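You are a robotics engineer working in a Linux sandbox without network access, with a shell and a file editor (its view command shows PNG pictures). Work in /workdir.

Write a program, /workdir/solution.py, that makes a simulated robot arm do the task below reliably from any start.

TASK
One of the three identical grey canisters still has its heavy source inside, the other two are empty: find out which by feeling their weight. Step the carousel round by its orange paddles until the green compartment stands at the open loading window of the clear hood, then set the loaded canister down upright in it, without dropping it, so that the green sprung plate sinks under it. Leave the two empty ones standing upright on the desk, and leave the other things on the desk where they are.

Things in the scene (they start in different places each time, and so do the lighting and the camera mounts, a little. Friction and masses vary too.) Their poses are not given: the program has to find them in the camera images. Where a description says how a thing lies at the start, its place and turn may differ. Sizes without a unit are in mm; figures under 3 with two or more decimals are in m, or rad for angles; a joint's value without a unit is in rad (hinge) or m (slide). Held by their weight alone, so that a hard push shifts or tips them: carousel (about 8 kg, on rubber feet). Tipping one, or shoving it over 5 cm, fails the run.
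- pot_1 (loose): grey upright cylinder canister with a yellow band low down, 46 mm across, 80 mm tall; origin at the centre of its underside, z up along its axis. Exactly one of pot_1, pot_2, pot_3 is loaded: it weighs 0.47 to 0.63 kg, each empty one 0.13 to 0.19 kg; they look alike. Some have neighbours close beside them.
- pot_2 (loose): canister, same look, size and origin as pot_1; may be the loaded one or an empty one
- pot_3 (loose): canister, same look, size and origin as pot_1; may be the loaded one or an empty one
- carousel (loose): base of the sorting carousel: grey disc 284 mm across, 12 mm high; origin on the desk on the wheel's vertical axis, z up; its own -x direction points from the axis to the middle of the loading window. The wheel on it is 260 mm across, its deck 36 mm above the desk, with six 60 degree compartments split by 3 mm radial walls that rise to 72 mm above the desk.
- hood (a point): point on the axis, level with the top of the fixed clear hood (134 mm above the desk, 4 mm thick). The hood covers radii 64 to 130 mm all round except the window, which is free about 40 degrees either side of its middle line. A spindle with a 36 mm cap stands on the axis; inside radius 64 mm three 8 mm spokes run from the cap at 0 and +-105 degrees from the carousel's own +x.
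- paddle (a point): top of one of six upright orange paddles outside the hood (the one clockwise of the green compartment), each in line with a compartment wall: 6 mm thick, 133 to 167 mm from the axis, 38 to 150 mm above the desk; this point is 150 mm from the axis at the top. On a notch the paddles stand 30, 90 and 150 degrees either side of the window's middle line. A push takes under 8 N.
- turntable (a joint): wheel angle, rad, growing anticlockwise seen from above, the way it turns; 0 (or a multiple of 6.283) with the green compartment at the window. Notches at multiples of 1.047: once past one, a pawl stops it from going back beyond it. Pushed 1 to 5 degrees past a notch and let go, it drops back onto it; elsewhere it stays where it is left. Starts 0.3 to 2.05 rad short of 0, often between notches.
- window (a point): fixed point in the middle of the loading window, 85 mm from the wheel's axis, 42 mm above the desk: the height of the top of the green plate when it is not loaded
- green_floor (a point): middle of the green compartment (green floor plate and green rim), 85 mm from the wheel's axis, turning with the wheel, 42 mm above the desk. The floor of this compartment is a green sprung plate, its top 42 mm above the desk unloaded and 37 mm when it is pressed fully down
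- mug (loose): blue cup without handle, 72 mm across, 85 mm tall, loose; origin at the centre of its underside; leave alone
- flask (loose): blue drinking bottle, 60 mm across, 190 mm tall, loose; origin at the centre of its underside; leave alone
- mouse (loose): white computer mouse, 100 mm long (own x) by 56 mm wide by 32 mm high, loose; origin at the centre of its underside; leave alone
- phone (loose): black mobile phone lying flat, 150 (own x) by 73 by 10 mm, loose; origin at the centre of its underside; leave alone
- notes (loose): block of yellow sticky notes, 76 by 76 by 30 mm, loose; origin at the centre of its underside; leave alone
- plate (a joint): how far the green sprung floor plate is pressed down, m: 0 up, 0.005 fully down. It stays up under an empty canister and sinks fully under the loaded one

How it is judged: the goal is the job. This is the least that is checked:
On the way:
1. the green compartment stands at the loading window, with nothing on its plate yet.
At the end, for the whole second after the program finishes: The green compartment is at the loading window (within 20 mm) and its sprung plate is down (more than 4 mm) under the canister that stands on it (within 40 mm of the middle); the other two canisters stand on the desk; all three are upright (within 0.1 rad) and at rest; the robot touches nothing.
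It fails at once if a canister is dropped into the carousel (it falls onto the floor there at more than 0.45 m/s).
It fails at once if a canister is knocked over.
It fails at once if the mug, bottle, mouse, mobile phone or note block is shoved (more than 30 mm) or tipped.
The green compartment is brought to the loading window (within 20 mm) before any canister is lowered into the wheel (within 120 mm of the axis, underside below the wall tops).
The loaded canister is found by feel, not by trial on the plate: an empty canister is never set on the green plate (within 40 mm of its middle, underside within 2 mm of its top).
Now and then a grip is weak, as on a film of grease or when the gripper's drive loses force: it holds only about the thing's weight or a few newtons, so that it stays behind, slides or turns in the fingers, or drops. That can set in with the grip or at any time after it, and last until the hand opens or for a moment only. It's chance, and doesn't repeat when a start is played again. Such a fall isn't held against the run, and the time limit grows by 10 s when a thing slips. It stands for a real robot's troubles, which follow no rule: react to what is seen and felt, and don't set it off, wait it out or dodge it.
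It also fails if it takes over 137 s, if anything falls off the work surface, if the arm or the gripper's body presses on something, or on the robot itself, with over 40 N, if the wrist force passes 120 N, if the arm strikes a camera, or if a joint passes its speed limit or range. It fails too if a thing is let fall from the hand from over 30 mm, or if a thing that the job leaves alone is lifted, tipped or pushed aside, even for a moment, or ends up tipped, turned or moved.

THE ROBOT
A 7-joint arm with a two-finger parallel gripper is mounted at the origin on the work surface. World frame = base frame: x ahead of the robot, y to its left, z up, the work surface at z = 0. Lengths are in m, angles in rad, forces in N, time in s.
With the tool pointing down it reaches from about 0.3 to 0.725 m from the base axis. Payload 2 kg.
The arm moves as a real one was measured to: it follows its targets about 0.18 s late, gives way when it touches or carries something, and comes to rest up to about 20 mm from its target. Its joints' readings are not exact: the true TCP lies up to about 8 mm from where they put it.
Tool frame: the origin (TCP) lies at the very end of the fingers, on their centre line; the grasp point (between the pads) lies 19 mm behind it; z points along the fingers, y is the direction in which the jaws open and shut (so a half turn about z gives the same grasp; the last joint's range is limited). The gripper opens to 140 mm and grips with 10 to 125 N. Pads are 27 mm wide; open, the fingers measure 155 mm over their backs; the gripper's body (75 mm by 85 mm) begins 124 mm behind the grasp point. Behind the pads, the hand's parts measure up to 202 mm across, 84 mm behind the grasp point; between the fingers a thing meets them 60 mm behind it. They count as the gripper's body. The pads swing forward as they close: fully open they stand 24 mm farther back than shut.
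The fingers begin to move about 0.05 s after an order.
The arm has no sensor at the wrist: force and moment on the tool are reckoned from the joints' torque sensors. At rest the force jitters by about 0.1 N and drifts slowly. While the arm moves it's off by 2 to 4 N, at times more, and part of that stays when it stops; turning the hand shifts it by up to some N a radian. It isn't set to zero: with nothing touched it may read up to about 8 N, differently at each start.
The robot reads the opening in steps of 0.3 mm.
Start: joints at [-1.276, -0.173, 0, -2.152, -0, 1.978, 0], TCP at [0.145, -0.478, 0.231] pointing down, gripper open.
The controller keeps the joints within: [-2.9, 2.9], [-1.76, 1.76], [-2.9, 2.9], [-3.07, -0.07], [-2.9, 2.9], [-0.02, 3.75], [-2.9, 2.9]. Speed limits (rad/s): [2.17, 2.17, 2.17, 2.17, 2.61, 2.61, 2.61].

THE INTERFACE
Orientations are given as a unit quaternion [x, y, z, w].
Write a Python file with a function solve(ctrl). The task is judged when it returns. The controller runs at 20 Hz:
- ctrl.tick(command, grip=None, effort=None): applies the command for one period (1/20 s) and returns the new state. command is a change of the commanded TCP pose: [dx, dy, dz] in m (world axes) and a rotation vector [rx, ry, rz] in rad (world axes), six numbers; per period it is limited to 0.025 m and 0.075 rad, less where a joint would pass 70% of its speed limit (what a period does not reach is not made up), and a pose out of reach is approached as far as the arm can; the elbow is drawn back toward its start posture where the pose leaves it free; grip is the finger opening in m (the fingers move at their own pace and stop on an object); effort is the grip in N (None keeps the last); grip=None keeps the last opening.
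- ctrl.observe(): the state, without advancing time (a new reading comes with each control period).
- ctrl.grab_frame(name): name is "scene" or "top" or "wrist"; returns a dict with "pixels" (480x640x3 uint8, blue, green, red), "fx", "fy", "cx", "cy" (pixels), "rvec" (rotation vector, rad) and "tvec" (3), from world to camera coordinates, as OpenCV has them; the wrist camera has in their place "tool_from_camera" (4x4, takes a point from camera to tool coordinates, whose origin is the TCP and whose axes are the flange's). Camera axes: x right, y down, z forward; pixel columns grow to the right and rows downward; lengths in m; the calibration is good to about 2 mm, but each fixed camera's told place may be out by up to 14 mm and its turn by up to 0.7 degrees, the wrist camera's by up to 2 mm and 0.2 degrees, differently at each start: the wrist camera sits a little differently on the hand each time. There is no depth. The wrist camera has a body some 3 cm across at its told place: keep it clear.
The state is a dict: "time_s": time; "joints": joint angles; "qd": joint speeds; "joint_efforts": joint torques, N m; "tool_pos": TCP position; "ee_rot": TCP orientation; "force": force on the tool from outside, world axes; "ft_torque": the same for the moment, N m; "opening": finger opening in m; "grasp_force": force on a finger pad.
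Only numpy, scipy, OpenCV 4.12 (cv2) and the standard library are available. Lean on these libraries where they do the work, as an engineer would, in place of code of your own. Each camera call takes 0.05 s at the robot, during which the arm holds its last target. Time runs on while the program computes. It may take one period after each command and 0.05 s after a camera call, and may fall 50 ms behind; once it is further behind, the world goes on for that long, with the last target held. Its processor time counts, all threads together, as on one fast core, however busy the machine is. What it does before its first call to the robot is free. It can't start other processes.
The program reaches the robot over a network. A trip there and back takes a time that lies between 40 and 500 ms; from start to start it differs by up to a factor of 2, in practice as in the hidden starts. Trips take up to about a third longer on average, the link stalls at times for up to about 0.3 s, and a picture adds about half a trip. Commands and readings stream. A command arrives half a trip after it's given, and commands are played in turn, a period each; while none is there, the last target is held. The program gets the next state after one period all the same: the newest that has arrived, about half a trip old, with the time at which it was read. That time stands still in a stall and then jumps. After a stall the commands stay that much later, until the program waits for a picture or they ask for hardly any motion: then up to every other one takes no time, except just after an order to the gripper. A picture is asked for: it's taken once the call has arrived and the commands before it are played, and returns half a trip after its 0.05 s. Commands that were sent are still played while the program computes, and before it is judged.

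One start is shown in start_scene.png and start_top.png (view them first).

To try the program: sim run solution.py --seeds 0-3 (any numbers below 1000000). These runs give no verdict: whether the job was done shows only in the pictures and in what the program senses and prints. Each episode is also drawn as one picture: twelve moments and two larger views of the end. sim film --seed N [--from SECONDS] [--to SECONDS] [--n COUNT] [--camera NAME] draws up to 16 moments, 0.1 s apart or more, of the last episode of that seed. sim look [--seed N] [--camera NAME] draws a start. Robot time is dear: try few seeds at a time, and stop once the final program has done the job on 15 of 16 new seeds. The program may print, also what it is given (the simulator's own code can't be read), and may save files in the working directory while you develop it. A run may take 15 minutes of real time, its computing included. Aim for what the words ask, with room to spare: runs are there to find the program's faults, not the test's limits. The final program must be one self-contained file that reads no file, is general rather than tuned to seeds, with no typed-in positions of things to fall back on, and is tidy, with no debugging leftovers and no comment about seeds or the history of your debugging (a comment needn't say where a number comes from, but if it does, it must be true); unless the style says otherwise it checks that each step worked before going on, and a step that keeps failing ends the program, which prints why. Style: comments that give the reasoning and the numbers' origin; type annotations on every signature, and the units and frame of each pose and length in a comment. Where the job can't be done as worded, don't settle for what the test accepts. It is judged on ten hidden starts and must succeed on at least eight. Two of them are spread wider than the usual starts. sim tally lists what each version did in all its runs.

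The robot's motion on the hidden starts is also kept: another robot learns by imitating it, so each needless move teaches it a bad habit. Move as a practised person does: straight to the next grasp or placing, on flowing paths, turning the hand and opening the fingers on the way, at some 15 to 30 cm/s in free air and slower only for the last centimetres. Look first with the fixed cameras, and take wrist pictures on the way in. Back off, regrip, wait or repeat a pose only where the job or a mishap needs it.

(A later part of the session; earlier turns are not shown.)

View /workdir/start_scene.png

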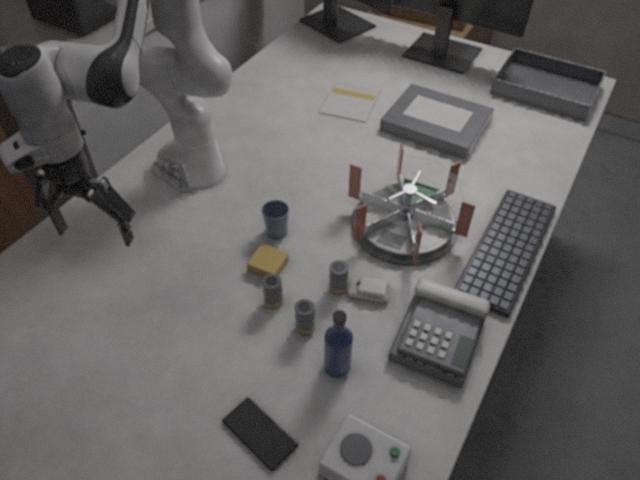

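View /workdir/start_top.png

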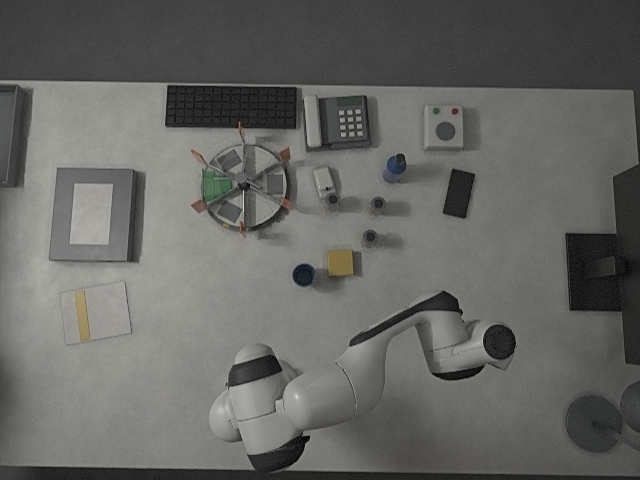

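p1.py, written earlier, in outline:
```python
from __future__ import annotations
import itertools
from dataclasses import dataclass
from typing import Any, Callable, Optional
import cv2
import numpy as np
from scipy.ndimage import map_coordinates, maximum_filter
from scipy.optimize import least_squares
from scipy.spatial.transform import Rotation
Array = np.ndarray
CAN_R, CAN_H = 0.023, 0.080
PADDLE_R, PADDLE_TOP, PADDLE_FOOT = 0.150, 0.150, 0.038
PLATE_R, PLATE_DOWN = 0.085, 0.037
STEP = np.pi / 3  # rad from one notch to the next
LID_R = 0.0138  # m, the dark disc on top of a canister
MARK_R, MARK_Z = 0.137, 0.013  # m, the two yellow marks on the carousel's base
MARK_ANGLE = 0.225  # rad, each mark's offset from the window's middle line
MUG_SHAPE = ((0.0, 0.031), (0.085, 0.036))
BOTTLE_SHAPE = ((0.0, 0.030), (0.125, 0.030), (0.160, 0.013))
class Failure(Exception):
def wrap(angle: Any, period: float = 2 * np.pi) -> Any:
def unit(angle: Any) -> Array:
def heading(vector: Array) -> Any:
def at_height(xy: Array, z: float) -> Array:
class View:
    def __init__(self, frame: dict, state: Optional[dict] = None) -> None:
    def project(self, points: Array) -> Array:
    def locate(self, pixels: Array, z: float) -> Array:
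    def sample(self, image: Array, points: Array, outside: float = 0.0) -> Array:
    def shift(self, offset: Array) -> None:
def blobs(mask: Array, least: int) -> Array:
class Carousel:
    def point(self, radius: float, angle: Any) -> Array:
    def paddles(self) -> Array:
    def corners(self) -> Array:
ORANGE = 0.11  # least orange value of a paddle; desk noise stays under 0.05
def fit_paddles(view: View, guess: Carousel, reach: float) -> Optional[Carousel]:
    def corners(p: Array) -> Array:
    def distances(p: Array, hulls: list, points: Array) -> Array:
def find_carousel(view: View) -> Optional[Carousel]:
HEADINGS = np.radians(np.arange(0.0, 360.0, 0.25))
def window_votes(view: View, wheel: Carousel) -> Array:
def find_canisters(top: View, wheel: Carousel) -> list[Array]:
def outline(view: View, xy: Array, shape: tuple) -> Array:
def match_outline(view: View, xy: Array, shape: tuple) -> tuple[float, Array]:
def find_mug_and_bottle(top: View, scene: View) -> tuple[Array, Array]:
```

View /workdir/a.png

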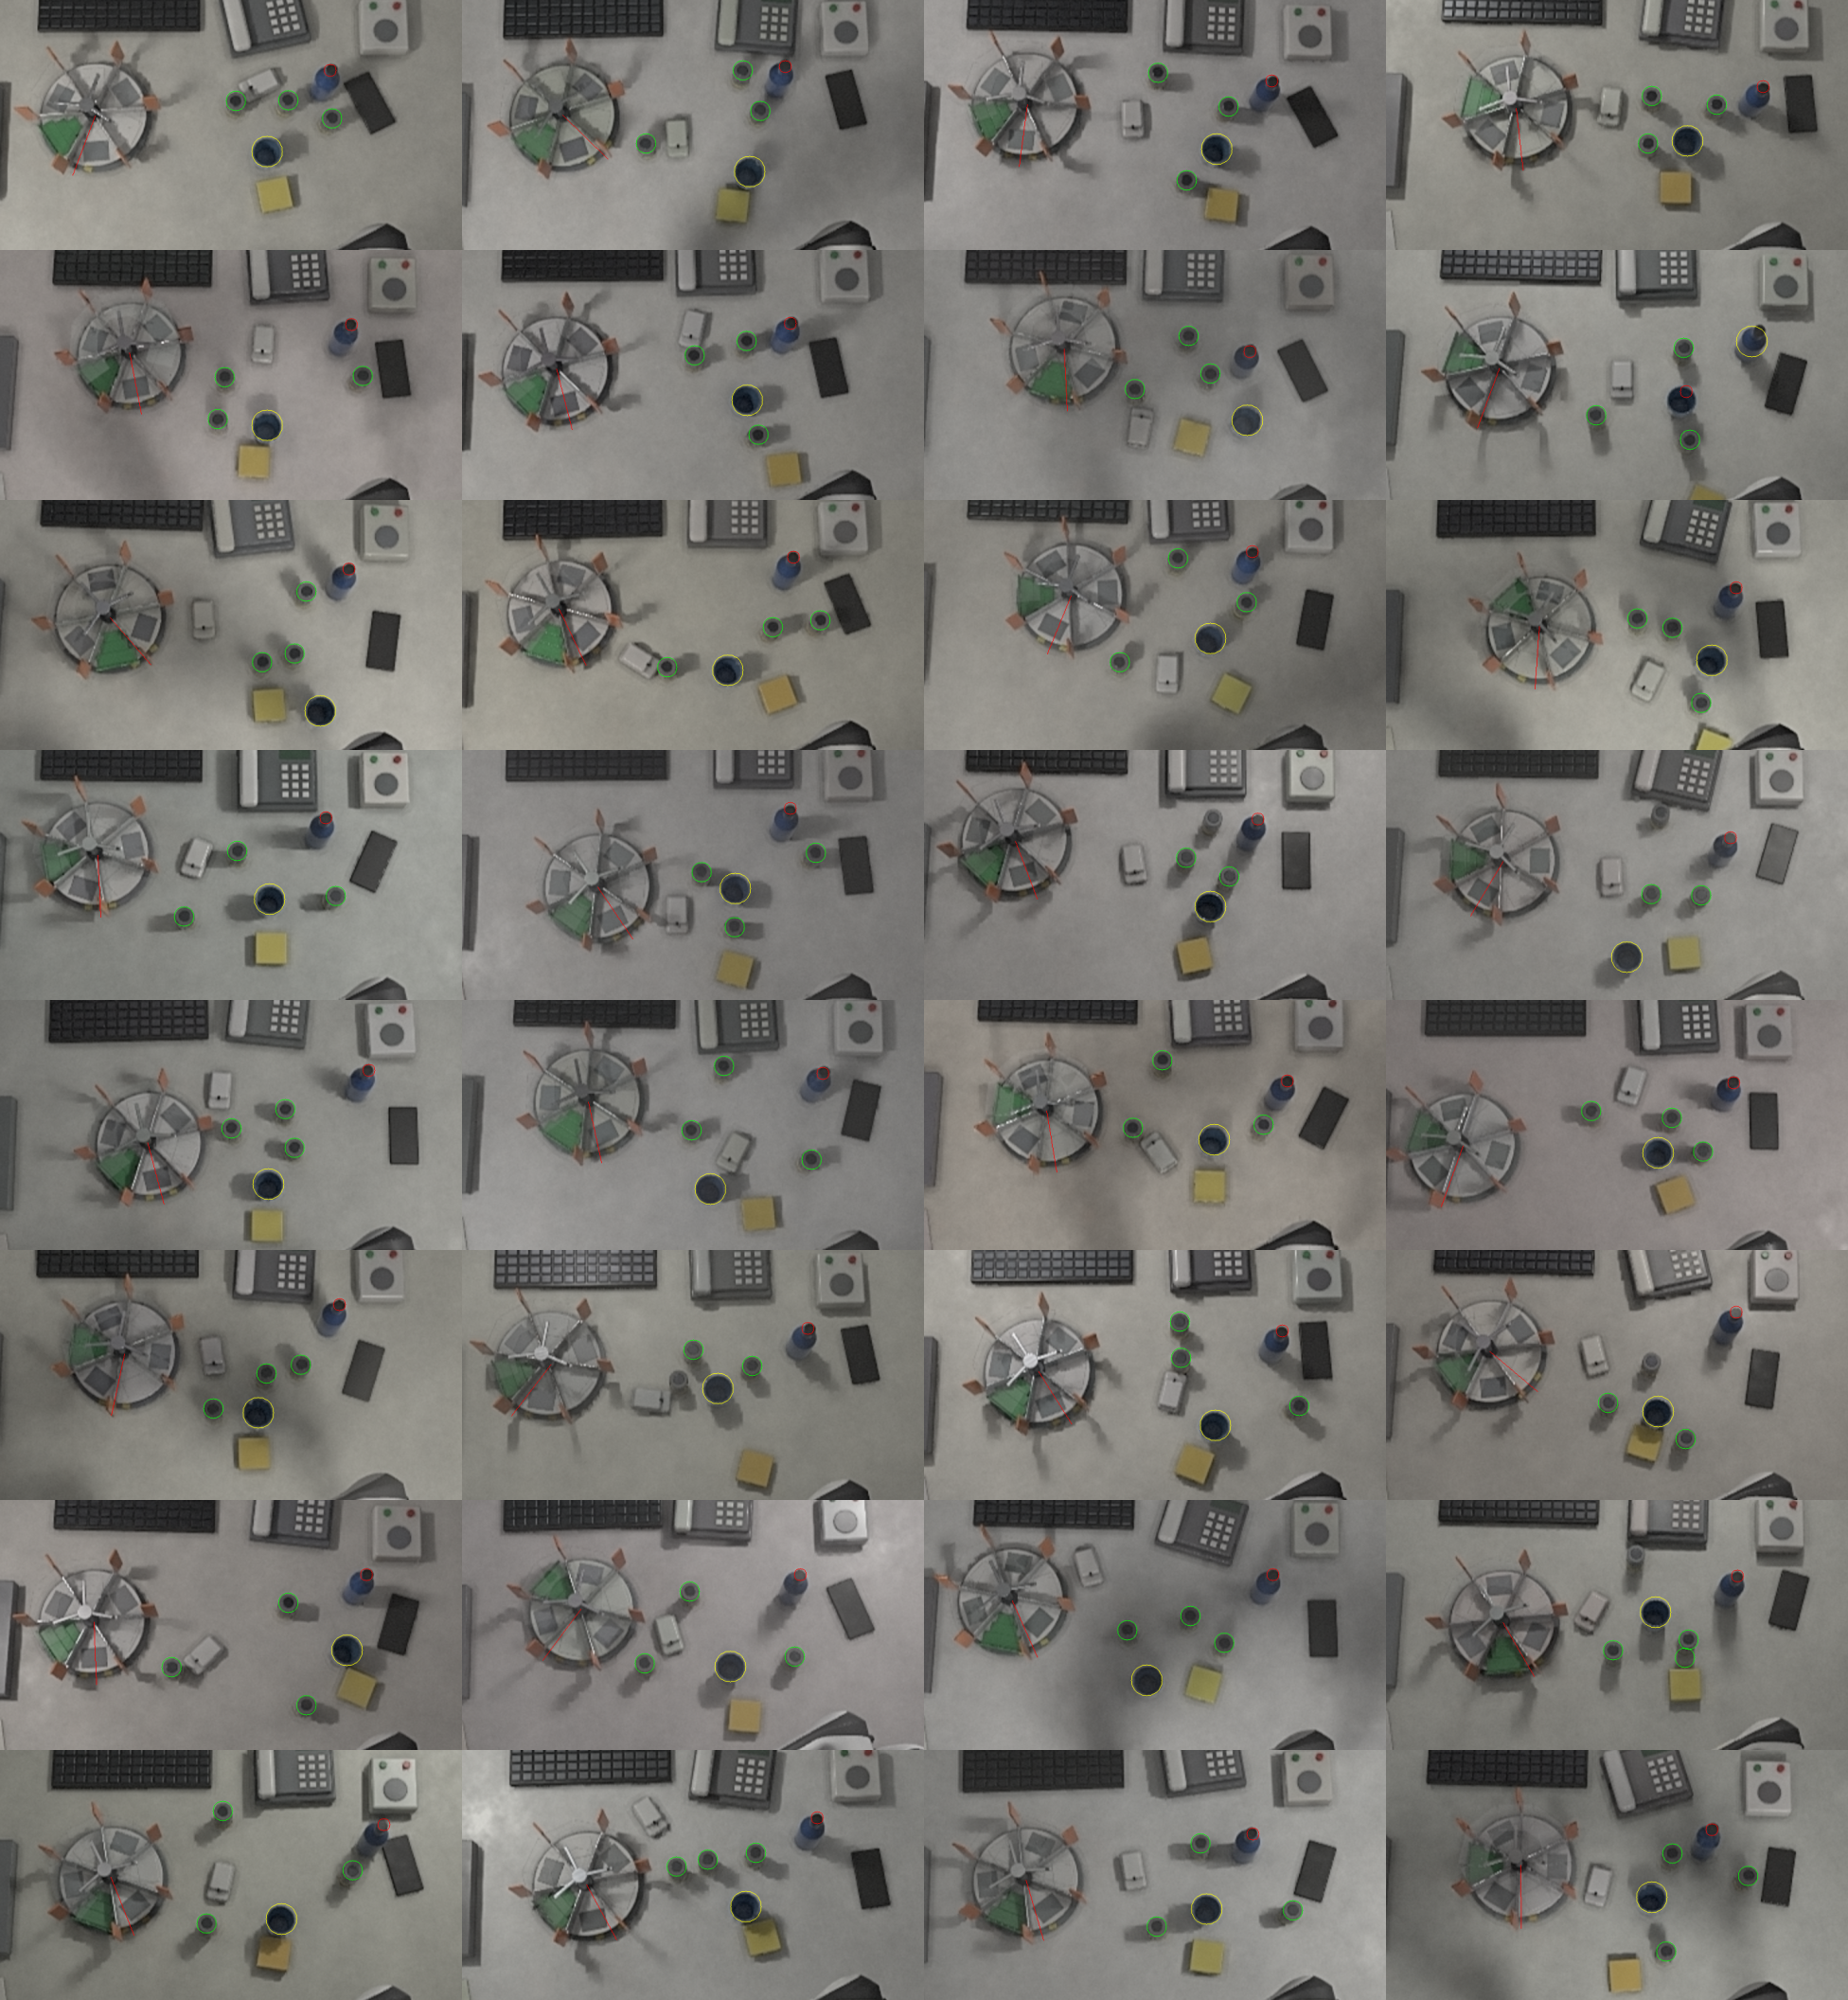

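```bash
cd /workdir; cat > t2.py <<'E'
import pickle
from p1 import *
c=pickle.load(open('d/c000.pkl','rb'))
log,fr=pickle.load(open('d/f001.pkl','rb'))
def g(a,k): return cv2.cvtColor(np.clip(a*k,0,255).astype('uint8'),cv2.COLOR_GRAY2BGR)
rows=[]
for s in (14,15,21,9):
    im=cv2.imread(f'L/top_{s}.png');v=View({**c['top'],'pixels':im});sl=np.s_[125:275,150:420]
    im2=cv2.imread(f'L/scene_{s}.png');v2=View({**c['scene'],'pixels':im2});s2=np.s_[140:380,220:480]
    rows.append(np.hstack([cv2.resize(x,None,fx=2.4,fy=2.4,interpolation=cv2.INTER_CUBIC) for x in (im[sl],g(v.yellow,1200)[sl])]+[cv2.resize(np.dstack([g(v2.blue,1200)[...,0],g(v2.yellow,1200)[...,0],g(v2.orange,1200)[...,0]])[s2],None,fx=1.5,fy=1.5)]))
cv2.imwrite('a.png',np.vstack(rows))
o=[]
for f in fr[4:8]:
    v=View(f[1],f[3]);o.append(np.dstack([(v.orange>.11)*120,g(v.yellow,800)[...,0],g(v.orange,800)[...,0]]).astype('uint8'))
cv2.imwrite('b.png',np.vstack([np.hstack(o[:2]),np.hstack(o[2:])]))
E
python3 t2.py
```

View /workdir/a.png

View /workdir/b.png

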